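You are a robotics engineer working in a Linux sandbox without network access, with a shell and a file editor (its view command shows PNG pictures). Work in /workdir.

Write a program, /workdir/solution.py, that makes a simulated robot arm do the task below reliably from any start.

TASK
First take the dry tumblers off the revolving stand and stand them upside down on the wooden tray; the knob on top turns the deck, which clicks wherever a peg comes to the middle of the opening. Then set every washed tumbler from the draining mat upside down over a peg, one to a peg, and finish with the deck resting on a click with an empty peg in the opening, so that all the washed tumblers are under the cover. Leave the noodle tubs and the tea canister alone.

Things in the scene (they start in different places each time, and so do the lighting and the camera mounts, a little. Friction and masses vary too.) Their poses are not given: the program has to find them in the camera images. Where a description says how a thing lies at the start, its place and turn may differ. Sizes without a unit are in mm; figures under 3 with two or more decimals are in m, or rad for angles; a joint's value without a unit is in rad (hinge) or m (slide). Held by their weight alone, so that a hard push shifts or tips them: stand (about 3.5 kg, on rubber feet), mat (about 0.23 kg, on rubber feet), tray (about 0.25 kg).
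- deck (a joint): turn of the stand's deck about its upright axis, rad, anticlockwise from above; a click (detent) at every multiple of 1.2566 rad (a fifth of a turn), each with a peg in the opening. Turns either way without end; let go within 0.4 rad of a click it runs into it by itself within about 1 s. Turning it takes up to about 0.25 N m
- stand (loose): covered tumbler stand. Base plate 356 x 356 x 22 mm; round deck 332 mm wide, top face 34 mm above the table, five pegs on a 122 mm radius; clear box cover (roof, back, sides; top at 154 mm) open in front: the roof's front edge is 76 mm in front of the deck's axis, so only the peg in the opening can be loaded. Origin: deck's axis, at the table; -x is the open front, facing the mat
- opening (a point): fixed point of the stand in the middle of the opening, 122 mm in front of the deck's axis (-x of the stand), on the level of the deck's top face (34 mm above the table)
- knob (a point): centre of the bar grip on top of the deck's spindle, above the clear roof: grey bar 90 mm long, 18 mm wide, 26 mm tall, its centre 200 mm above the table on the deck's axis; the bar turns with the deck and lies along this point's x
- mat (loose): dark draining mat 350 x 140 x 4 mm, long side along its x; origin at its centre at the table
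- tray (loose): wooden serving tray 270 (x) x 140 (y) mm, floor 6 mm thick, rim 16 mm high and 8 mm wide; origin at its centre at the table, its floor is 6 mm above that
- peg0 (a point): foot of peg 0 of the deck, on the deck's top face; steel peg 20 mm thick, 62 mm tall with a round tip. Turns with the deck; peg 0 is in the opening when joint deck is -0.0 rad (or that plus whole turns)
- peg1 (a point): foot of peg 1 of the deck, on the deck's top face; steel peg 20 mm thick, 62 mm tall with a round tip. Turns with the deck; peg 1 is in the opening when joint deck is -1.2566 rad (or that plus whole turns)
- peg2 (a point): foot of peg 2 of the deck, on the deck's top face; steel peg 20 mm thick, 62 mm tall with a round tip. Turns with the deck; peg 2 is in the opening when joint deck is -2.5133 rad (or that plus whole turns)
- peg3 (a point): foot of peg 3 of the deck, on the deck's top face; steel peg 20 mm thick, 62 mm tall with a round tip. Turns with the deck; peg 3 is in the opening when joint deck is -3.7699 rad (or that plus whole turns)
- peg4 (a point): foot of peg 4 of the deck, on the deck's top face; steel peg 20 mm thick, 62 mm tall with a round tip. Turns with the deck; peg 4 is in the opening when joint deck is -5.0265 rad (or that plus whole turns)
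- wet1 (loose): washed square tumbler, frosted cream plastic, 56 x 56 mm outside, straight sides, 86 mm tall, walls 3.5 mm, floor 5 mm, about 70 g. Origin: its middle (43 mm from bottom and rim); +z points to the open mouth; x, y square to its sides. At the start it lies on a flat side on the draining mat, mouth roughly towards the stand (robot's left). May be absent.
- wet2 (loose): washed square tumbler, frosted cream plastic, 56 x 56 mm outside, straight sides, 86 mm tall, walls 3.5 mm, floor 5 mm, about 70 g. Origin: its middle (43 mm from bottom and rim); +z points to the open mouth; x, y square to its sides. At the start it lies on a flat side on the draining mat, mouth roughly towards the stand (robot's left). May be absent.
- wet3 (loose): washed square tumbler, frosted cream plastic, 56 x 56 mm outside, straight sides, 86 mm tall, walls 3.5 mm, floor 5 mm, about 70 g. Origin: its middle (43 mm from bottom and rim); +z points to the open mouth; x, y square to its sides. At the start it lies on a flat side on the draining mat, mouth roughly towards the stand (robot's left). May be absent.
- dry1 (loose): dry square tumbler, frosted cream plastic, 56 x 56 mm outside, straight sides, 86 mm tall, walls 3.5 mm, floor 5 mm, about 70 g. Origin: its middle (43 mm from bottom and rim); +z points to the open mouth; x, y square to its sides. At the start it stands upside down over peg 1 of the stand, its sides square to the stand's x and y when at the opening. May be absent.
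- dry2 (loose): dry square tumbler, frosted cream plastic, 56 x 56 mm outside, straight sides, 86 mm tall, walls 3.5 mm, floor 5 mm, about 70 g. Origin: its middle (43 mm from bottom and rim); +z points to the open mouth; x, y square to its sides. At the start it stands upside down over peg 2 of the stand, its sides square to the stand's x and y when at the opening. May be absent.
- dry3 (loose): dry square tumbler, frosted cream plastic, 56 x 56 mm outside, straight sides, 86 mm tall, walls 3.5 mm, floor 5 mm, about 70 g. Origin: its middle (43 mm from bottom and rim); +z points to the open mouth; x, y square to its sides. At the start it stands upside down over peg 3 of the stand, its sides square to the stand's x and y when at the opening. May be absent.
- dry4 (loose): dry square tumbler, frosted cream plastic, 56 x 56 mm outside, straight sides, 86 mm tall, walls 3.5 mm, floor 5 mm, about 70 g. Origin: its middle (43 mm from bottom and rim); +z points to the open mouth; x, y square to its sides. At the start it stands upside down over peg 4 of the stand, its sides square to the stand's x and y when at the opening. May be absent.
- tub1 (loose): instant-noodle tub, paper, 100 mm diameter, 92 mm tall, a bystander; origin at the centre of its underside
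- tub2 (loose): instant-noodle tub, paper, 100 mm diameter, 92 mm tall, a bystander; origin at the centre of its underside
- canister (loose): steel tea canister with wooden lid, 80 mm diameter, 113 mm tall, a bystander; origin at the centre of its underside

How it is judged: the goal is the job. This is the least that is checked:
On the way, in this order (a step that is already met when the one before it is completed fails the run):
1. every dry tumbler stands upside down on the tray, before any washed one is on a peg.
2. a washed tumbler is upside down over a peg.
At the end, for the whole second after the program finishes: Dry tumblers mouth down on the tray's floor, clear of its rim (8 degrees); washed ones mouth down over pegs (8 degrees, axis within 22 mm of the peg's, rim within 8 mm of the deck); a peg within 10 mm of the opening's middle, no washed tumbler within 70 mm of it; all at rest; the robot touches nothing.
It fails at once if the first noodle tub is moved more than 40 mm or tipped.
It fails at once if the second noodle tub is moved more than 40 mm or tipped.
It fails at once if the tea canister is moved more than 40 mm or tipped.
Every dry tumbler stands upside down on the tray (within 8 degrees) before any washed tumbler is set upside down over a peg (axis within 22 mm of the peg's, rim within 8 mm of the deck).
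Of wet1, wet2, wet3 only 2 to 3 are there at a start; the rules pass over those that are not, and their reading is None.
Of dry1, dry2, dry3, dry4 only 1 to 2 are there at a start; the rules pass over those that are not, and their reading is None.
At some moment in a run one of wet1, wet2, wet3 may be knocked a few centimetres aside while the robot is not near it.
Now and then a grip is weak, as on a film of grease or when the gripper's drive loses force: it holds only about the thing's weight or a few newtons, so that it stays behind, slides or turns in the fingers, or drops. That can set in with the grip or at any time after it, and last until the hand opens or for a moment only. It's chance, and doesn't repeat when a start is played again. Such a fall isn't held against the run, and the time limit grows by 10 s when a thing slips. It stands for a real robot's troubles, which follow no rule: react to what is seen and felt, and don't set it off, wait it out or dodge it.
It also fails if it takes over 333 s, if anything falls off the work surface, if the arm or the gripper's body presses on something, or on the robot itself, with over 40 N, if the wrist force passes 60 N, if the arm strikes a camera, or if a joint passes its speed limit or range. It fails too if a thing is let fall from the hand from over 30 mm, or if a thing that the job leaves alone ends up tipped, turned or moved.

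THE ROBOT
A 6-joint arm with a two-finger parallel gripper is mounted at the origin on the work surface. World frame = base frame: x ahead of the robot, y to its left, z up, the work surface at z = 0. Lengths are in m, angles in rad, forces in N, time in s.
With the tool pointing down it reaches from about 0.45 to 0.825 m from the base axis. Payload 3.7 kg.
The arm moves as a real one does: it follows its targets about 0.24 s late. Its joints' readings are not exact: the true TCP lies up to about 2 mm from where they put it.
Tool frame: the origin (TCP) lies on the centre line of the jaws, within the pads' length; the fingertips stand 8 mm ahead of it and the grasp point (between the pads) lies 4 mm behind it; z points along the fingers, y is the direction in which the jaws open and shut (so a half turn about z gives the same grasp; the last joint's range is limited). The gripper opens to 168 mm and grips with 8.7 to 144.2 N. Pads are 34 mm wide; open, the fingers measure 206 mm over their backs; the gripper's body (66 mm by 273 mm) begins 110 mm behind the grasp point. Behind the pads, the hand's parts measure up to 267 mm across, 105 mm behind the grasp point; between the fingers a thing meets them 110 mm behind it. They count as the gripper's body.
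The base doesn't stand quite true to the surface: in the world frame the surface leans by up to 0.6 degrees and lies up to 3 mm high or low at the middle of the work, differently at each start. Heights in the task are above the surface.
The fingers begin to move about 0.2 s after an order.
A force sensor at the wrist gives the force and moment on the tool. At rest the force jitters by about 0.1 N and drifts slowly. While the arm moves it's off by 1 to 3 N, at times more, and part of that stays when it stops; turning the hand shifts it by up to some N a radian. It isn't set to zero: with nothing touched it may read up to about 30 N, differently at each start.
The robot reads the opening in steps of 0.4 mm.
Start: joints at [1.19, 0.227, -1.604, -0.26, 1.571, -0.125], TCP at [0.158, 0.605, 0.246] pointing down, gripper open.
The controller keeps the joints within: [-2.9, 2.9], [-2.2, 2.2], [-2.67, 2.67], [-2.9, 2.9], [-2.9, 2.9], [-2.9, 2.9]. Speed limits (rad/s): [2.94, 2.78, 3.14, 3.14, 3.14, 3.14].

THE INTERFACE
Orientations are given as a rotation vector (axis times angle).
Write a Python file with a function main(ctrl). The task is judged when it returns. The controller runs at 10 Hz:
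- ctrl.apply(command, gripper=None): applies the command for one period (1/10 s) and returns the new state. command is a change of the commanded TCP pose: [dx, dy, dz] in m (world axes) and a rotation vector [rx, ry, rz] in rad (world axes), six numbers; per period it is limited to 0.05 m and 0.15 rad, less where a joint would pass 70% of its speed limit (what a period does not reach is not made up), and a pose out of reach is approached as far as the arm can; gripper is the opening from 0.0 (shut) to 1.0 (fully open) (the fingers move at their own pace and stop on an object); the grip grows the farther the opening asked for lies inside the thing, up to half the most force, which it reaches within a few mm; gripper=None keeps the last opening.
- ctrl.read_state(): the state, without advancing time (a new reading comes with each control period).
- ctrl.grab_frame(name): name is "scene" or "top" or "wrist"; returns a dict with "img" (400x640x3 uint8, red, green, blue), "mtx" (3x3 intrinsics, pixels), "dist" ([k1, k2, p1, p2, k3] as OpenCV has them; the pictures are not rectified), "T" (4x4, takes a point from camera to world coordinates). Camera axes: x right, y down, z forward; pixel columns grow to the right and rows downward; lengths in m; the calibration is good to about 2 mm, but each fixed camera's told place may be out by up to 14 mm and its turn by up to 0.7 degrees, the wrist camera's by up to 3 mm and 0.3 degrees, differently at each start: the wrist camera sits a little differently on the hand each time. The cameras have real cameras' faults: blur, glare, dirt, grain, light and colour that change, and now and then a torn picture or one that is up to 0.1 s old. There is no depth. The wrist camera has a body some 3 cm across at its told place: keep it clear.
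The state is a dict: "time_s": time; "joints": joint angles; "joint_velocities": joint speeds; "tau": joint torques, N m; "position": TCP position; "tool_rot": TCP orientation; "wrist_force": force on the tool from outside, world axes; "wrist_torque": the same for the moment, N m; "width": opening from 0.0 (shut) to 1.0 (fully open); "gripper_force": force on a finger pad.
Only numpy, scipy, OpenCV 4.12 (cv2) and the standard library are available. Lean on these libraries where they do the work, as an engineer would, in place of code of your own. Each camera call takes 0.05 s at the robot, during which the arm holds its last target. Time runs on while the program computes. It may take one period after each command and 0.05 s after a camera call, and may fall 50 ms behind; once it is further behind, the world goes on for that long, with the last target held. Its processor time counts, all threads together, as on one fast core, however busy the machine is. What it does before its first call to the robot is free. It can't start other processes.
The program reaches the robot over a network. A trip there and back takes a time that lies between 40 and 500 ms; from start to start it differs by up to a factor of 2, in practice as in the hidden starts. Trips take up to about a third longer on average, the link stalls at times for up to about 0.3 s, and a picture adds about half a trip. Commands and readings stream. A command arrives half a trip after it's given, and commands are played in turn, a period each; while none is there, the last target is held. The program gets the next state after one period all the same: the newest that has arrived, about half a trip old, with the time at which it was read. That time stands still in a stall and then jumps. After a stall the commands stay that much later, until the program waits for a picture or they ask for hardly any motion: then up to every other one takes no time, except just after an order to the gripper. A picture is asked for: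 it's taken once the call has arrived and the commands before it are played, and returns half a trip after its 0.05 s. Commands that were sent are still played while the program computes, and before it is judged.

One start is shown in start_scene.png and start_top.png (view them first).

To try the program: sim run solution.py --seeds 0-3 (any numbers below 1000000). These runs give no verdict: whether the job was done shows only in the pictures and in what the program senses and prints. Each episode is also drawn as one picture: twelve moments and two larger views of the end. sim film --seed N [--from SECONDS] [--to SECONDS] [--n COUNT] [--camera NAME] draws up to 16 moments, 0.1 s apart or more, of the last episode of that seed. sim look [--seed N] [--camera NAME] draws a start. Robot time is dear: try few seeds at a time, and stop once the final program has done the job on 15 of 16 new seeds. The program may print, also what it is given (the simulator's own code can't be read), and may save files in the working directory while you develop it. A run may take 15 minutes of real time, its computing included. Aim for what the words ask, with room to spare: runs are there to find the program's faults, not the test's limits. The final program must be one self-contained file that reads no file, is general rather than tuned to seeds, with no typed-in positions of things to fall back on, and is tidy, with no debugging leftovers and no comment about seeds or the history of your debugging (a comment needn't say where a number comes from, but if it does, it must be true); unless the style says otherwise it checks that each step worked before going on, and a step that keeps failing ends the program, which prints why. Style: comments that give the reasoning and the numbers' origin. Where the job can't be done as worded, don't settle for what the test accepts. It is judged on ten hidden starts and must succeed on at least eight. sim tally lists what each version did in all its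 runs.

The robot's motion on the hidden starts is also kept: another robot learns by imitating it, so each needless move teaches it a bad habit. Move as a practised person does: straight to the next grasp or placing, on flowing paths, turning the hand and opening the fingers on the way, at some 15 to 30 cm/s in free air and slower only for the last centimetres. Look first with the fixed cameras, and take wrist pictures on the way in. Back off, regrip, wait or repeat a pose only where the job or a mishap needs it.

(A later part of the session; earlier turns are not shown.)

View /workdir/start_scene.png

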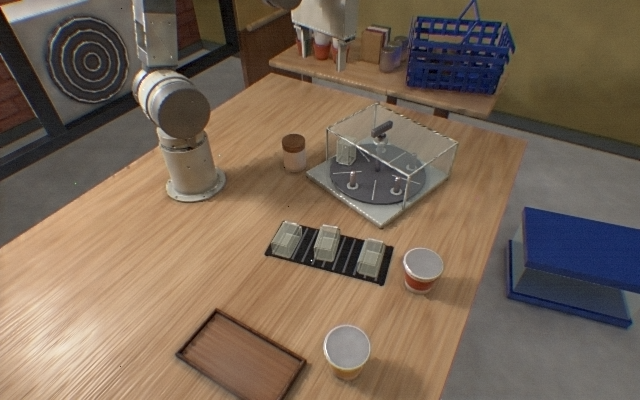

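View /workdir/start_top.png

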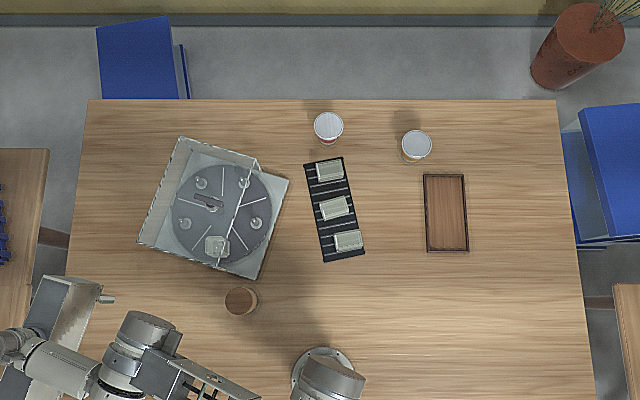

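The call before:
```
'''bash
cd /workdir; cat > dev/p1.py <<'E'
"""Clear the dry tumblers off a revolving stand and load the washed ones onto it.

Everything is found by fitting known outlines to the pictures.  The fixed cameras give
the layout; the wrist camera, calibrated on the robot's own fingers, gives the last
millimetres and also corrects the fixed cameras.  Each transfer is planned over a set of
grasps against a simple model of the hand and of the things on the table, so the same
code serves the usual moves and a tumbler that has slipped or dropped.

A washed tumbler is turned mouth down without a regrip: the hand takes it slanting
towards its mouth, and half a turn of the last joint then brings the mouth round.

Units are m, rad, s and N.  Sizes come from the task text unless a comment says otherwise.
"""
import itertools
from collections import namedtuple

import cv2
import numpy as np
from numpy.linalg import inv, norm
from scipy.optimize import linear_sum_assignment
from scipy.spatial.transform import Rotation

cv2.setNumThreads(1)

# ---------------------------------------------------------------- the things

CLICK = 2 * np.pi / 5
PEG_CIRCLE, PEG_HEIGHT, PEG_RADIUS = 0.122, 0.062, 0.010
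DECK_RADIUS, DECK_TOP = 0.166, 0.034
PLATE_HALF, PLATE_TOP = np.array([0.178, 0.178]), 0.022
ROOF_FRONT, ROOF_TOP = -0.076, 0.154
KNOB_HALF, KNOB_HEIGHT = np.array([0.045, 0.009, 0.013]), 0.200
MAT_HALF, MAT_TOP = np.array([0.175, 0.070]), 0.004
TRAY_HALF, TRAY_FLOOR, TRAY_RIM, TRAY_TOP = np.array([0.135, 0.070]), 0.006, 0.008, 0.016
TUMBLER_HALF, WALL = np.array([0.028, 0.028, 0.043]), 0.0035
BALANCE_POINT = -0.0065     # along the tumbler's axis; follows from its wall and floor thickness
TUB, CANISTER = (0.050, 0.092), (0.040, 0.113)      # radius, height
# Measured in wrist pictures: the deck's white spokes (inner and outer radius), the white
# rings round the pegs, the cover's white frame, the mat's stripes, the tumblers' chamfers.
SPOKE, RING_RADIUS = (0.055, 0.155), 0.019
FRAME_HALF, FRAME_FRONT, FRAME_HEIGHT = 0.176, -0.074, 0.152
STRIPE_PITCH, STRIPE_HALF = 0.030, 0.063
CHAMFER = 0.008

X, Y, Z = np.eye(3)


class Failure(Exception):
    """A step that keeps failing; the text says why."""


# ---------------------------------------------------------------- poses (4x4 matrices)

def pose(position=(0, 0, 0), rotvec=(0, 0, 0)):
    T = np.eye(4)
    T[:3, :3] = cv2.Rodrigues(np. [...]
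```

        self.covariance[index, index] += np.square([0.001, 0.001, 0.003])

    def calibrate_wrist(self, view):
        """The open fingers are a target at a known place in front of the wrist camera."""
        view.free[:] = 1
        T, _ = search([view], lambda *_: FINGER_EDGES, view.tool, 0.005, 0.0007,
                      freedoms=in_plane(view.tool[:3, :3].T))
        self.update(view, {"fingers": view.match(FINGER_EDGES, T, 2.0)})

    def find(self, top, scene):
        """First estimate of the stand, mat and tray; whether all three were seen."""
        # Height, drawing, its half size, symmetry, and the weight of warmth beside brightness:
        # mat and tray are both dark, but only the mat is colourless.
        drawings = {"stand": (DECK_TOP, draw_deck, 0.18, CLICK, 0),
                    "mat": (MAT_TOP, draw_mat, 0.20, np.pi, 2.5),
                    "tray": (TRAY_TOP, draw_tray, 0.16, np.pi, 0)}
        taken = np.zeros(AREA.shape[:2], bool)
        for name, (height, draw, half, period, warmth) in drawings.items():
            plan = top.sample(top.image, top.project(AREA + height * Z))
            plan = high_pass(plan[..., BRIGHTNESS] + warmth * plan[..., WARMTH])
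            plan[taken] *= 0.1
            x, y, yaw = correlate(plan, draw, half, steps(period / 2, 0.08))
            if name == "stand":     # the cover tells which of the five pegs is in the opening
                yaw = max(yaw + CLICK * np.arange(5), key=lambda a: search(
                    [top], lambda *_: COVER_EDGES, flat_pose(x, y, a), 0.006, 0.003, steps(0.04, 0.02))[1])
            self.x[self.index[name]] = x, y, yaw
            taken |= norm(AREA - (x, y, 0), axis=-1) < (DECK_RADIUS if name == "stand" else 0.12)
        if len(self.sight(top, self.THINGS, 0.009, steps(0.05, 0.025))) < len(self.THINGS):
            return False
        # The two cameras can disagree by twice 14 mm plus what 0.7 degrees make at over 1 m.
        self.sight(scene, ["stand"], 0.054)
        self.sight(scene, ["mat", "tray"], 0.012)
        top.camera = self.camera(top)
        return True

    def find_bystanders(self, top):
        """Poses, radii and heights of the tubs (cool lids) and the canister (a red-brown lid)."""
        found = []
        for (radius, height), warmth, yellowness in ((TUB, -1, 0), (TUB, -1, 0), (CANISTER, 1, -1.5)):
            points = transform(self.pose("table"), AREA + height * Z)
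            pixels = top.project(points)
            plan = top.sample(top.image, pixels)
            plan = high_pass(warmth * plan[..., WARMTH] + yellowness * plan[..., YELLOWNESS])
            taken = top.sample(top.free, pixels) == 0
            for name, half in (("stand", PLATE_HALF), ("mat", MAT_HALF), ("tray", TRAY_HALF)):
                local = transform(inv(self.pose(name)), points)
                taken |= inside(local[..., 0], local[..., 1], half + radius - 0.015)
            for T, *_ in found:
                taken |= norm((points - T[:3, 3])[..., :2], axis=-1) < 2 * radius
            u = steps(radius + 0.02, CELL)
            disc = high_pass(np.float32(np.hypot(u[:, None], u) < radius))
            response = np.where(taken, 0, cv2.filter2D(plan, -1, disc - disc.mean()))
            centre = AREA[np.unravel_index(response.argmax(), response.shape)]
            found.append((self.pose("table") @ pose(centre), radius, height))
        return found

    def mark_cream(self, view):
        """Map how much each pixel looks like a tumbler in front of the surface behind it.

        Each surface is judged by the channel in which a tumbler differs from it, against its
        own colour in this picture.  The scales are the usual differences seen in pictures.
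        """
        def slab(half, *heights):
            return np.array([(x, y, z) for x, y in rectangle(half) for z in heights])

        # Frame, outline, channel, scale, and the percentile that is surely bare surface.
        surfaces = [(None, None, WARMTH, -0.17, 60),
                    ("tray", slab(TRAY_HALF, TRAY_TOP), WARMTH, -0.22, 60),
                    ("mat", slab(MAT_HALF, MAT_TOP), BRIGHTNESS, 0.7, 20),
                    ("stand", slab(PLATE_HALF, 0, PLATE_TOP), YELLOWNESS, 0.05, 45),
                    ("stand", circle(DECK_TOP * Z, DECK_RADIUS, ANY, 24).points, YELLOWNESS, 0.05, 45)]
        labels = np.zeros_like(view.free)
        for label, (name, outline, *_) in enumerate(surfaces[1:], 1):
            view.fill(labels, transform(self.pose(name), outline), label)
        for label, (*_, channel, scale, percentile) in enumerate(surfaces):
            here, values = labels == label, view.image[..., channel]
            bare = values[::3, ::3][(here & (view.free > 0))[::3, ::3]]
            if len(bare) > 20:
                np.copyto(view.cream, np.clip((values - np.percentile(bare, percentile)) / scale, -0.5, 1.2),
                          where=here)
E
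python3 - <<'E'
s=open('/workdir/dev/p3.py').read()
s=s.replace('np.linalg.norm','norm')
s=s.replace('''Posture = namedtuple("Posture", "joints wrist link joint4")''','''Posture = namedtuple("Posture", "joints link elbow joint4 wrist")''')
s=s.replace('''    return Posture(np.stack([q1, q2, q3, pitch - q2 + q3, q5, q6], -1), wrist, link, joint4)''','''    elbow = SHOULDER * Z + UPPER_ARM * (np.sin(q2)[..., None] * ahead + np.cos(q2)[..., None] * Z)
    return Posture(np.stack([q1, q2, q3, pitch - q2 + q3, q5, q6], -1), link, elbow, joint4, wrist)''')
s=s.replace('''        self.held_width = None
        self.tare()
''','''        self.held_width = None
        self.camera_mount = None
        self.tare()
''')
s=s.replace('''    def move(self, waypoints, force_limit=20.0):
        """Run through the waypoints without stopping; each gives its leg's speed and opening."""''','''    def move(self, waypoints, force_limit=20.0, yielding=False):
        """Run through the waypoints without stopping; each gives its leg's speed and opening.

        Returns the widest opening read on the way.
        """''')
s=s.replace('''        for target, leg in zip(targets, np.interp(progress, distance, legs).astype(int)):
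            opening = waypoints[leg].opening
            self.step(target, None if opening == self.asked_opening else opening)
            self.watch(force_limit)
''','''        give, widest = np.zeros(3), 0.0
        for target, leg in zip(targets, np.interp(progress, distance, legs).astype(int)):
            if yielding:
                # The arm is about 6.5 N/mm stiff (measured), so this sheds an eighth of the
                # force each period, which stays stable with the longest network delay.
                give += 2e-5 * self.force
            opening = waypoints[leg].opening
            self.step(shifted(target, give), None if opening == self.asked_opening else opening)
            self.watch(force_limit)
            widest = max(widest, self.opening)
        return widest
''')
s=s.replace('''    def grip(self, width):
        """Close on a thing of the given width; whether it is there.

        Asking for 10 mm less gives the full grip and makes a loss show in the opening.
        """
        self.set_opening(width - 0.010)''','''    def grip(self, width, squeeze=0.012):
        """Close on a thing of the given width; whether it is there.

        The usual squeeze gives the full grip and makes a loss show in the opening.
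        """
        self.set_opening(width - squeeze)''')
a=s.index('    def picture(');b=s.index('# ---------------------------------------------------------------- keeping')
s=s[:a]+'''    def picture(self, name):
        """A view in which the robot itself is masked."""
        view = View(name, self.ctrl.grab_frame(name))
        self.state = self.ctrl.read_state()
        cube = grid(*[(-1, 1)] * 3)
        if name == "wrist":
            if self.camera_mount is None:       # the first picture is taken at rest
                self.camera_mount = inv(self.tool) @ view.told
            tool = view.tool = view.told @ inv(self.camera_mount)
            view.unrest = apart(tool, self.target)[0]
            view.free[int(view.project(transform(tool, np.array([(0.033, 0, -0.116)])))[0, 1]):] = 0
        else:
            tool, arm = self.tool, posture(self.tool)
            view.hide(transform(tool, cube * (0.040, 0.145, 0.055) - 0.16 * Z))
            chain = [0 * Z, SHOULDER * Z, arm.elbow, arm.joint4, arm.wrist, tool[:3, 3] - 0.2 * tool[:3, 2]]
            for a, b, radius in zip(chain, chain[1:], (0.09, 0.08, 0.08, 0.05, 0.04)):
                view.hide(np.concatenate([a + radius * cube, b + radius * cube]))
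        for side in (1, -1):
            view.hide(transform(tool, cube * (0.017, 0.011, 0.061) + (0, side * (self.opening / 2 + 0.010), -0.052)))
        return view


'''+s[b:]
s=s.replace('''def spheres(xs, ys, zs, radius):
    return np.array(list(itertools.product(xs, ys, zs, [radius])))''','''def spheres(xs, ys, zs, radius):
    return grid(xs, ys, zs, [radius])''')
open('/workdir/dev/p3.py','w').write(s)
E
cat > dev/p4.py <<'E'


# ---------------------------------------------------------------- planning a transfer

KNOB_OPENING = 0.046        # 14 mm of play on each side of the bar
APPROACH, RETREAT = 0.085, 0.065        # along the fingers, to and from a tumbler
OVER_PEG, OVER_FLOOR = PEG_HEIGHT + 0.022, 0.055        # straight up and down with a tumbler
STEEPEST_SLANT = np.radians(63)     # beyond this the gripper's body comes down to the tubs' height

Grasp = namedtuple("Grasp", "load width opening")       # load: the tumbler in the tool frame
Plan = namedtuple("Plan", "cost grasp goal")


def grasps(T):
    """Tool poses and widths for taking a tumbler at pose T with level jaws.

    The pads go to its balance point, where its weight has no lever to turn it in a weak grip.
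    """
    for axis, half in enumerate(TUMBLER_HALF):
        jaw = T[:3, axis]
        if abs(jaw[2]) > 0.6:
            continue
        endways = axis == 2
        centre = T[:3, 3] + (0 if endways else BALANCE_POINT) * T[:3, 2]
        down = unit(jaw * jaw[2] - Z)
        for slant, y in itertools.product([0.0] if endways else np.radians(steps(60, 7.5)), (jaw, -jaw)):
            z = np.cos(slant) * down + np.sin(slant) * np.cross(jaw, down)
            tool = np.eye(4)
            tool[:3] = np.column_stack([np.cross(y, z), y, z, centre - GRASP_POINT * z])
            yield tool, 2 * half


def pose_costs(tools, way_in, hand, solids):
    """Cost of working at each tool pose, reached by an offset; infinite where it cannot be done."""
    costs = np.full(len(tools), np.inf)
    slant = np.arccos(np.clip(-tools[:, 2, 2], -1, 1))
    usable = (slant < STEEPEST_SLANT) & reachable(tools)
    if usable.any():
        before = tools.copy()
        before[:, :3, 3] += way_in
        gap = np.minimum(clearance(tools[usable], hand, solids), clearance(before[usable], hand, solids))
        costs[usable] = np.where(gap > 0.001, 0.5 * slant[usable] ** 2 + 60 * np.maximum(0.012 - gap, 0), np.inf)
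    return costs


def joint6(T):
    return posture(T).joints[..., 5]


def best_goal(grasp, start, goals, height, solids):
    """The cheapest of the goal poses for a tumbler held as given, coming from tool pose start."""
    tools = goals @ inv(grasp.load)
    costs = (pose_costs(tools, height * Z, hand_spheres(grasp.opening), solids)
             + 0.15 * np.abs(joint6(tools) - joint6(start)) + norm(tools[:, :3, 3] - start[:3, 3], axis=1)
             + 0.5 * np.maximum(-tools[:, 2, 0], 0))      # the camera sees best from above
    return Plan(costs.min(), grasp, goals[costs.argmin()])


def best_plan(T, start, goals, height, solids):
    """The cheapest way to take a tumbler from pose T to one of the goals."""
    tools, widths = map(np.array, zip(*grasps(T)))
    best = Plan(np.inf, None, None)
    # 15 mm of play on each side if there is room for it, 4 mm if there is not.
    for play, extra in ((0.030, 0.0), (0.008, 0.5)):
        for width in np.unique(widths):
            options = tools[widths == width]
            costs = (pose_costs(options, -APPROACH * options[:, :3, 2], hand_spheres(width + play), solids)
                     + 0.15 * np.abs(joint6(options) - joint6(start)) + extra + 20 * (width - widths.min()))
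            for i in np.argsort(costs):
                if costs[i] < best.cost:
                    plan = best_goal(Grasp(inv(options[i]) @ T, width, width + play), options[i], goals, height, solids)
                    if plan.cost + costs[i] < best.cost:
                        best = plan._replace(cost=plan.cost + costs[i])
    return best


# ---------------------------------------------------------------- the job

class Tumbler:
    """A tumbler's pose is kept in the frame of what it rests on or near, and follows that."""

    def __init__(self, layout, washed, T):
        self.layout, self.washed = layout, washed
        self.put(T)

    def put(self, T):
        point = T[:3, 3]
        self.frame = ("deck" if norm(self.layout.local("deck", point)[:2]) < DECK_RADIUS else
                      "tray" if inside(*self.layout.local("tray", point)[:2], TRAY_HALF) else "mat")
        self.local = inv(self.layout.pose(self.frame)) @ T

    @property
    def pose(self):
        return self.layout.pose(self.frame) @ self.local

    @property
    def mouth_down(self):
        return self.local[2, 2] < -0.98

    @property
    def peg(self):
        """The peg that it stands over, if any."""
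        for peg in range(5):
            if (self.frame == "deck" and self.mouth_down
                    and apart(self.local, peg_foot(peg) @ UPSIDE_DOWN)[0] < 0.020):
                return peg
        return None

    @property
    def done(self):
        if self.washed:
            return self.peg is not None
        corners = transform(self.local, TUMBLER.edges.points)
        return (self.frame == "tray" and self.mouth_down
                and inside(corners[:, 0], corners[:, 1], TRAY_HALF - TRAY_RIM - 0.004).all())


class Job:
    SURE, LIKELY = 0.68, 0.48       # scores of a tumbler's fit

    def __init__(self, ctrl):
        self.arm = Arm(ctrl)
        self.layout = None
        self.tumblers, self.bystanders = [], []
        self.cream_on_pegs = [[] for _ in range(5)]
        self.way_out = []       # the first leg of the next move, away from what was just let go
        self.stand_measured = False

    def say(self, text):
        print(f"{self.arm.state['time_s']:5.1f} s  {text}")

    # -- looking

    def survey(self):
        """Find everything with the fixed cameras before the arm moves."""
        for _ in range(4):
            top, scene, wrist = map(self.arm.picture, ("top", "scene", "wrist"))
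            layout = self.layout = Layout()
            layout.calibrate_wrist(wrist)
            if not layout.find(top, scene):
                continue
            self.cream_on_pegs, self.tumblers = [[] for _ in range(5)], []
            for view in (top, scene):
                layout.mark_cream(view)
                self.count_dry(view)
            self.bystanders = [(inv(layout.pose("mat")) @ T, *size) for T, *size in layout.find_bystanders(top)]
            self.find_washed([top, scene])
            if sum(t.washed for t in self.tumblers) >= 2:
                return
        raise Failure("the fixed cameras do not show the stand, the tray and the washed tumblers on their mat")

    def count_dry(self, view):
        """Add a view's evidence of which pegs bear dry tumblers; there are one or two."""
        poses = [self.layout.pose("deck") @ peg_foot(peg) @ UPSIDE_DOWN for peg in range(5)]
        for evidence, T in zip(self.cream_on_pegs, poses):
            evidence.append(self.cream_at(view, T))
        cream = np.array([self.weighted(evidence) for evidence in self.cream_on_pegs])
        first, second = np.argsort(-cream)[:2]
        pegs = [first, second] if cream[second] > 0.55 * min(cream[first], 0.9) else [first]
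        self.tumblers = [t for t in self.tumblers if t.washed] + [Tumbler(self.layout, False, poses[p]) for p in pegs]

    @staticmethod
    def cream_at(view, T):
        """How cream the view is where a tumbler at T would be, and the weight of that evidence."""
        pixels = view.project(transform(T, CORE_POINTS))[None]
        values = view.sample(view.cream, pixels)[view.sample(view.free, pixels) > 0]
        weight = len(values) / len(CORE_POINTS) * {"wrist": 1.5, "top": 1.0, "scene": 0.5}[view.name]
        return (np.median(values), weight) if len(values) else (0.0, 0.0)

    @staticmethod
    def weighted(evidence):
        values, weights = np.transpose(evidence)
        return values @ weights / max(weights.sum(), 1e-9)

    def find_washed(self, views):
        """The washed tumblers lie on the mat with their mouths towards the stand."""
        mat = self.layout.pose("mat")
        towards_stand = np.copysign(np.pi / 2, self.layout.local("mat", self.layout.pose("stand")[:3, 3])[1])
        spots = [mat @ flat_pose(x, y, towards_stand, MAT_TOP) @ LYING
                 for x, y in grid(steps(0.15, 0.01), steps(0.03, 0.01))]
        while spots:
            cream = [min(self.cream_at(view, T)[0] for view in views[:1]) for T in spots]
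            T, fit = self.fit(views, spots[np.argmax(cream)], 0.024, 0.3)
            if max(cream) < 0.6 or fit < self.LIKELY:
                break
            self.tumblers.append(Tumbler(self.layout, True, T))
            spots = [spot for spot in spots if apart(spot, T)[0] > 0.06]

    @staticmethod
    def fit(views, T, reach, turn):
        """Pose and score of a tumbler within a level shift and a turn of pose T."""
        T, _ = search(views, tumbler_model, T, reach, 0.004, steps(turn, 0.1))
        T = refine(views, tumbler_edges, T)
        return T, score(views, tumbler_model, T)

    def look(self, names, settle=3):
        """Take a wrist picture and update the named things and the hand's force zero from it."""
        for _ in range(settle):
            self.arm.step()
        for _ in range(3):      # a picture may be torn
            view = self.arm.picture("wrist")
            seen = self.layout.sight(view, names, 0.009 if self.stand_measured else 0.036)
            if not names or seen:
                break
        self.arm.tare()
        self.layout.mark_cream(view)
        return view, seen

    def relocate(self, view, tumbler):
        """Correct a tumbler's pose from a wrist view, allowing for a knock; whether it was seen."""
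        T, fit = self.fit([view], tumbler.pose, 0.012, 0.1)
        if fit < self.SURE and tumbler.peg is None:
            free = view.free.copy()
            self.hide_tumblers(view, [t for t in self.tumblers if t is not tumbler], 0.5)
            T, fit = max((T, fit), self.fit([view], tumbler.pose, 0.06, 0.7), key=lambda result: result[1])
            view.free = free
        self.say(f"DBG relocate {fit:.2f} {np.round(apart(T, tumbler.pose), 3)}")
        if fit > self.LIKELY:
            tumbler.put(T)
        return fit > self.LIKELY

    @staticmethod
    def hide_tumblers(view, tumblers, scale=1.0):
        for tumbler in tumblers:
            view.hide(transform(tumbler.pose, scale * TUMBLER.edges.points))

    def load_in_hand(self, view, load):
        """The held tumbler's pose in the tool frame: as gripped, unless it has clearly slipped."""
        freedoms = in_plane(view.tool[:3, [2, 0, 1]].T)
        T, fit = search([view], tumbler_edges, view.tool @ load, 0.003, 0.0015, steps(0.04, 0.04), freedoms)
        other, _ = search([view], tumbler_edges, T, 0.036, 0.003, steps(0.8, 0.1), freedoms)
        other = refine([view], tumbler_edges, other, freedoms)
        other_fit = score([view], tumbler_edges, other)
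        self.say(f"DBG hand {fit:.2f} {other_fit:.2f} {np.round(apart(other, view.tool @ load), 3)}")
        return inv(view.tool) @ other if other_fit > fit + 0.15 else load

    # -- moving

    def solids(self, without=None):
        """Everything that the hand must keep clear of."""
        layout = self.layout
        stand, deck, tray = layout.pose("stand"), layout.pose("deck"), layout.pose("tray")
        cover = stand @ pose(((PLATE_HALF[0] + ROOF_FRONT) / 2, 0, 0))
        depth = (PLATE_HALF[0] - ROOF_FRONT) / 2
        return [solid(layout.pose("table") @ pose(-Z), (2, 2, 1)),
                solid(layout.pose("mat"), (*MAT_HALF, MAT_TOP)), solid(tray, (*TRAY_HALF, TRAY_TOP)),
                solid(stand, (*PLATE_HALF, PLATE_TOP)), upright(deck, DECK_RADIUS, DECK_TOP),
                solid(cover @ pose((ROOF_TOP - 0.003) * Z), (depth, PLATE_HALF[1], 0.003)),
                *(solid(cover @ pose(y * Y), (depth, 0.003, ROOF_TOP)) for y in (-FRAME_HALF, FRAME_HALF)),
                solid(deck @ pose(KNOB_HEIGHT * Z), KNOB_HALF), upright(deck, KNOB_HALF[1], KNOB_HEIGHT),
                upright(deck @ peg_foot(self.peg_in_opening), PEG_RADIUS, PEG_HEIGHT),
                *(upright(layout.pose("mat") @ T, radius + 0.005, height) for T, radius, height in self.bystanders),
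                *(solid(t.pose, TUMBLER_HALF) for t in self.tumblers if t is not without)]

    def travel(self, goal, opening=None, carrying=None, load=None, then=()):
        """Leave the last place and go to goal in one sweep, setting the fingers on the way."""
        way_out, self.way_out = self.way_out, []
        start = way_out[-1].pose if way_out else self.arm.target
        hand = hand_spheres(max(self.arm.opening, opening or 0), load)
        vias = route(start, goal, hand, self.solids(without=carrying))
        self.arm.move([*way_out, *(Waypoint(T, FAST, opening) for T in (*vias, goal)), *then])

    def leave(self, distance):
        """Begin the next move by drawing the fingers straight back."""
        self.way_out = [Waypoint(self.arm.target @ pose(-distance * Z), 1.5 * NEAR)]

    # -- the deck

    @property
    def peg_in_opening(self):
        return round(-self.layout.deck_angle / CLICK) % 5

    def knob_turn(self, pegs, last):
        """The grip on the knob and the turn that bring one of the pegs to the opening soonest."""
        options = []
        # What follows a turn is a grasp with the camera on the stand's open side.
        following = joint6(self.layout.pose("stand") @ flat_pose(-PEG_CIRCLE, 0, np.pi) @ POINTING_DOWN)
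        for peg, side in itertools.product(pegs, (0, np.pi)):
            turn = wrap(-peg * CLICK - self.layout.deck_angle)
            # 5 mm above the bar's middle the fingertips stay clear of the hub beneath it.
            grip = self.layout.pose("deck") @ flat_pose(0, 0, side, KNOB_HEIGHT + GRASP_POINT + 0.005) @ POINTING_DOWN
            start, end = joint6(grip), joint6(grip) - turn
            if max(abs(start), abs(end)) < JOINT_LIMITS[5] - 0.09:
                cost = 2 * abs(turn) + abs(start - joint6(self.arm.target)) + (0 if last else abs(following - end))
                options.append((cost, grip, turn))
        if not options:     # neither grip has the range for all of it, so go a click at a time
            return self.knob_turn([self.peg_in_opening + 1, self.peg_in_opening - 1], last)
        return min(options, key=lambda option: option[0])[1:]

    def read_deck(self, view):
        """Measure the deck's angle: the markings give it to a fifth of a turn, the bar the rest."""
        def at(angle):
            return self.layout.pose("stand") @ flat_pose(0, 0, angle)

        angle = max(steps(CLICK / 2, 0.025), key=lambda a: score([view], lambda *_: DECK_EDGES, at(a)))
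        angle = angle if abs(angle) > 0.06 else 0.0
        self.layout.deck_angle = max(angle + CLICK * np.arange(5),
                                     key=lambda a: search([view], KNOB.silhouette, at(a), 0.002, 0.001)[1])

    def turn_deck(self, wanted, last=False):
        """Bring one of the pegs that wanted() lists to the opening."""
        arm, layout = self.arm, self.layout
        for _ in range(5):
            if self.peg_in_opening in wanted() and abs(wrap(layout.deck_angle, CLICK)) < 0.01:
                return
            grip, turn = self.knob_turn(wanted(), last)
            try:
                if self.stand_measured:
                    self.travel(shifted(grip, 0.055 * Z), KNOB_OPENING, then=[Waypoint(grip, NEAR)])
                else:
                    self.travel(shifted(grip, 0.075 * Z), KNOB_OPENING)
                    self.measure_stand()
                    grip, turn = self.knob_turn(wanted(), last)
                    self.travel(shifted(grip, 0.055 * Z), then=[Waypoint(grip, NEAR)])
                # The bar needs only some 9 N at the pads' edges.  A light grip lets it slide a
                # little, and the hand yields, so that the stand is not dragged about.
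                turned = arm.grip(2 * KNOB_HALF[1], squeeze=0.0015)
                if turned:
                    widest = arm.move([Waypoint(grip @ flat_pose(0, 0, -turn))], 35.0, yielding=True)
                    turned = widest < 2 * KNOB_HALF[1] + 0.005      # else the bar prised the fingers open
            except Interrupted:
                turned = False
            arm.set_opening(KNOB_OPENING)
            layout.allow_for_touch("stand")
            self.leave(0.055)
            if turned:
                layout.deck_angle += turn
                self.say(f"turned peg {self.peg_in_opening} to the opening")
            else:
                self.say("the knob did not turn as planned; looking at the deck")
                self.travel(shifted(grip, 0.075 * Z))
                self.read_deck(self.look([], settle=8)[0])
                self.look(["stand"], settle=0)
        raise Failure("the deck cannot be turned to the wanted peg")

    def measure_stand(self):
        view, seen = self.look(["stand"])
        if not seen:
            raise Failure("the wrist camera does not find the stand where the fixed cameras put it")
        self.stand_measured = True
        self.count_dry(view)
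        self.say("DBG " + str(np.round([[e[0] for e in p] for p in self.cream_on_pegs], 2).T.tolist()))

    def empty_pegs(self):
        return [peg for peg in range(5) if all(t.peg != peg for t in self.tumblers)]

    # -- the tumblers

    def goal_stages(self, tumbler):
        """Sets of goal poses, each with the height to come down from, best first.

        After the tumbler's proper place come halfway stations for one that lies awkwardly.
        """
        layout = self.layout
        if tumbler.washed:
            places = [layout.pose("deck") @ peg_foot(self.peg_in_opening)]
        else:       # 120 mm apart, which leaves room for the open fingers between two tumblers
            places = [layout.pose("tray") @ pose((x, 0, TRAY_FLOOR)) for x in (-0.06, 0.06)]
        places = [T for T in places if self.room_at(T, tumbler) > 0.045 or tumbler.washed]
        if places:
            yield (np.array([T @ turn @ UPSIDE_DOWN for T in places for turn in QUARTER_TURNS]),
                   OVER_PEG if tumbler.washed else OVER_FLOOR)
        spots = [layout.floor((x, y, 0)) for x, y in grid(np.arange(0.46, 0.72, 0.04), steps(0.36, 0.04))]
        spots = [T for T in spots if self.room_at(T, tumbler) > 0.065]
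        spots = sorted(spots, key=lambda T: apart(T, tumbler.pose)[0] - min(self.room_at(T, tumbler), 0.12))[:5]
        to_stand = np.arctan2(*layout.pose("stand")[1::-1, 0])
        for rest, yaws in ((LYING, [0]), (UPSIDE_DOWN, [0]), (LYING, steps(np.pi, np.pi / 4))):
            if spots:
                yield np.array([T @ flat_pose(0, 0, to_stand + yaw) @ rest @ turn
                                for T in spots for yaw in yaws for turn in QUARTER_TURNS]), OVER_FLOOR

    def room_at(self, T, tumbler):
        """Level distance from a spot to the other things, the tray's rim included."""
        def to_edge(name, half):
            return (np.abs(self.layout.local(name, T[:3, 3])[:2]) - half).max()

        mat = self.layout.pose("mat")
        return min(to_edge("stand", PLATE_HALF), abs(to_edge("tray", TRAY_HALF)),
                   *(norm((mat @ at - T)[:2, 3]) - radius for at, radius, _ in self.bystanders),
                   *(norm((t.pose - T)[:2, 3]) - TUMBLER_HALF[2] for t in self.tumblers if t is not tumbler))

    def plan(self, tumbler, grasp=None):
        """The best plan of the first stage that has one, and its height; with the given grasp, if held."""
        solids = self.solids(without=tumbler)
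        for stage, (goals, height) in enumerate(self.goal_stages(tumbler)):
            if grasp:
                plan = best_goal(grasp, self.arm.target, goals, height, solids)
            else:
                plan = best_plan(tumbler.pose, self.arm.target, goals, height, solids)
            if np.isfinite(plan.cost):
                return plan._replace(cost=plan.cost + 10 * stage), height
        return Plan(np.inf, None, None), 0.0

    def pick(self, tumbler):
        """Go to a tumbler, look, and grip it; the plan and its height, or None if it was not there."""
        for _ in range(3):
            plan, height = self.plan(tumbler)
            if plan.grasp is None:
                raise Failure("a tumbler lies where the hand cannot take it")
            hover = tumbler.pose @ inv(plan.grasp.load) @ pose(-APPROACH * Z)
            self.travel(hover, plan.grasp.opening)
            view, _ = self.look(["stand", "mat"])
            if not self.relocate(view, tumbler):
                return None
            for other in self.tumblers:     # a neighbour may have been knocked into the fingers' way
                if (other is not tumbler and other.frame == tumbler.frame == "mat"
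                        and view.share_seen(transform(other.pose, CORE_POINTS)) > 0.5):
                    self.relocate(view, other)
            plan, height = self.plan(tumbler)
            if plan.grasp is None:
                continue
            tool = tumbler.pose @ inv(plan.grasp.load)
            shift, turn = apart(tool @ pose(-APPROACH * Z), hover)
            if turn < 0.8:
                # Any correction is made before the fingertips come alongside the tumbler.
                lined_up = tool @ pose(-(APPROACH if shift > 0.012 else 0.055) * Z)
                self.arm.move([Waypoint(lined_up, NEAR, plan.grasp.opening), Waypoint(tool, NEAR)], 12.0)
                return (plan, height) if self.arm.grip(plan.grasp.width) else None
        return None

    def place(self, tumbler, plan, height):
        """Carry the held tumbler to its goal and let go; whether it is seen to stand there."""
        arm, grasp = self.arm, plan.grasp
        self.way_out = [Waypoint(shifted(arm.target, (OVER_FLOOR if tumbler.peg is None else OVER_PEG) * Z), 1.5 * NEAR)]
        for _ in range(3):
            hover = shifted(plan.goal @ inv(grasp.load), height * Z)
            self.travel(hover, carrying=tumbler, load=grasp.load)
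            view, _ = self.look(["stand"] if tumbler.washed else ["tray"])
            arm.watch(np.inf)
            grasp = grasp._replace(load=self.load_in_hand(view, grasp.load))
            plan, height = self.plan(tumbler, grasp)
            if not np.isfinite(plan.cost):
                raise Failure("the held tumbler cannot be set down anywhere")
            tool = plan.goal @ inv(grasp.load)
            shift, turn = apart(shifted(tool, height * Z), hover)
            if shift < 0.012 and turn < 0.1:
                break
        try:
            arm.move([Waypoint(shifted(tool, (height - 0.012) * Z), NEAR), Waypoint(shifted(tool, 0.010 * Z), NEAR),
                      Waypoint(shifted(tool, 0.0005 * Z), SLOW)], 10.0)
        except Bumped:
            self.say(f"touched down {1000 * apart(arm.target, tool)[0]:.0f} mm early")
        arm.set_opening(grasp.opening)
        tumbler.put(plan.goal)
        view, _ = self.look([], settle=0)
        self.leave(RETREAT)
        return self.relocate(view, tumbler)

    def transfer(self, tumbler):
        """One attempt at taking a tumbler to its place, or to a halfway station."""
        try:
            picked = self.pick(tumbler)
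            if picked and self.place(tumbler, *picked):
                return
            self.say("the tumbler is not where it should be")
        except Bumped:
            self.say("the hand met something")
        except GripLost:
            self.say("the tumbler slipped out of the fingers")
        raise Failure("no recovery")

    def run(self):
        self.survey()
        self.say(f"{sum(t.washed for t in self.tumblers)} washed tumblers on the mat")
        for washed in (False, True):
            for _ in range(12):
                if all(t.done for t in self.tumblers if t.washed == washed):
                    break
                if washed:
                    self.turn_deck(self.empty_pegs)
                elif all(t.peg is not None for t in self.tumblers if not t.washed and not t.done):
                    self.turn_deck(lambda: [t.peg for t in self.tumblers if not t.washed and not t.done])
                todo = [t for t in self.tumblers
                        if t.washed == washed and not t.done and t.peg in (None, self.peg_in_opening)]
                tumbler = min(todo, key=lambda t: self.plan(t)[0].cost) if len(todo) > 1 else todo[0]
                self.transfer(tumbler)
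                if tumbler.done:
                    self.say("a washed tumbler is over its peg" if washed else "a dry tumbler is on the tray")
            else:
                raise Failure("a tumbler could not be put in its place")
        self.turn_deck(self.empty_pegs, last=True)
        self.arm.move(self.way_out)
        self.look(["stand"])


def main(ctrl):
    job = Job(ctrl)
    try:
        job.run()
    except Failure as failure:
        job.say(f"giving up: {failure}")
    else:
        job.say("finished")
E
cat > dev/hook.py <<'E'


_main=main
def main(ctrl):
    import pickle,time,traceback,builtins
    LOG=[];VS=[];J={};OUT=[]
    class C:
        def read_state(s): return ctrl.read_state()
        def apply(s,c,g=None):
            st=ctrl.apply(c,g);LOG.append((J['j'].arm.target,st,g));return st
        def grab_frame(s,n):
            f=ctrl.grab_frame(n);j=J['j'];L=j.layout
            VS.append(dict(name=n,frame=f,state=ctrl.read_state(),target=j.arm.target,x=None if L is None else L.x.copy(),cov=None if L is None else L.covariance.copy(),angle=None if L is None else L.deck_angle,tumblers=[(t.washed,t.pose) for t in j.tumblers],note=J.get('note')));return f
    oi=Job.__init__
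    def init(s,c): J['j']=s;oi(s,c)
    Job.__init__=init
    ol=Job.load_in_hand
    def lih(s,v,load): VS[-1]['load']=load;return ol(s,v,load)
    Job.load_in_hand=lih
    os_=Job.say
    def say(s,t): OUT.append((s.arm.state['time_s'],t));os_(s,t)
    Job.say=say
    tag='%d'%(time.time_ns()//1000%10**10)
    try: _main(C())
    except Exception: print(traceback.format_exc())
    finally:
        j=J['j'];pickle.dump(dict(log=LOG,views=VS,out=OUT,x=j.layout.x,by=j.bystanders),open('data/run_%s.pkl'%tag,'wb'));print('tag',tag)
E
cat > dev/build.sh <<'E'
cd /workdir; cat dev/p1.py dev/p2.py dev/p3.py dev/p4.py > dev/core.py; cat dev/core.py dev/hook.py > dev/run.py
E
sh dev/build.sh
cat > dev/t1.py <<'E'
import pickle,glob,time,sys
from core import *
np.set_printoptions(precision=2,suppress=True,linewidth=200)
fs=sorted(glob.glob('data/start_*.pkl'));o=[]
class C:
    def __init__(s,st,fr): s.st,s.fr=st,fr
    def read_state(s): return s.st
    def grab_frame(s,n): return s.fr[n][0]
for i,f in enumerate(fs):
    s,fr=pickle.load(open(f,'rb'));j=Job(C(s,fr));t=time.time();j.survey();t=time.time()-t
    print(i,'%.2f'%t,*np.array([[e[0] for e in p] for p in j.cream_on_pegs]).T,[t.peg for t in j.tumblers],j.layout.x[24:27]*1e3)
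    v=j.arm.picture('top');v.camera=j.layout.camera(v);im=cv2.resize(fr['top'][0]['img'][...,::-1],None,fx=1,fy=1)
    im[v.free==0]//=2
    def dr(P,c):
        for u in v.project(P): cv2.circle(im,tuple(np.int32(np.round(u))),0,c,-1)
    for t in j.tumblers: dr(transform(t.pose,TUMBLER.silhouette(v,t.pose).points),(0,0,255))
    for T,r,h in j.bystanders: dr(transform(j.layout.pose('mat')@T,circle(h*Z,r,0,30).points),(255,0,0))
    o.append(im[70:370,90:550])
    t=time.time();j.layout.deck_angle=0
    ps=[j.plan(t) for t in j.tumblers if t.washed];t0=time.time()-t
    print('   %.2f'%t0,[(round(p.cost,2),round(np.degrees(np.arccos(-(t.pose@inv(p.grasp.load))[2,2]))),round(joint6(p.goal@inv(p.grasp.load)).item(),1)) for (p,h),t in zip(ps,[t for t in j.tumblers if t.washed])])
cv2.imwrite('pics/z.png',np.vstack([np.hstack(o[r*4:r*4+4]) for r in range(4)]))
E
export OMP_NUM_THREADS=1; python3 dev/t1.py | sed 's/np.float64//g'
```

View /workdir/pics/z.png

```text
0 0.51 [ 0.03  1.08  0.25  1.16 -0.01] [-0.05  1.2   0.54  0.98 -0.03] [1, 3, None, None] [-0.62  6.7   4.11]
   0.10 [((1.58), 53, -1.9), ((1.71), 38, -2.1)]
1 0.51 [-0.04  0.75  0.03 -0.05  0.69] [-0.17  1.2   0.04  0.55  1.2 ] [1, 4, None, None, None, None] [ 0.74  4.85 -2.31]
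Traceback (most recent call last):
  File "/workdir/dev/t1.py", line 21, in <module>
    print('   %.2f'%t0,[(round(p.cost,2),round(np.degrees(np.arccos(-(t.pose@inv(p.grasp.load))[2,2]))),round(joint6(p.goal@inv(p.grasp.load)).item(),1)) for (p,h),t in zip(ps,[t for t in j.tumblers if t.washed])])
                                                                                 ^^^^^^^^^^^^
AttributeError: 'NoneType' object has no attribute 'load'
```

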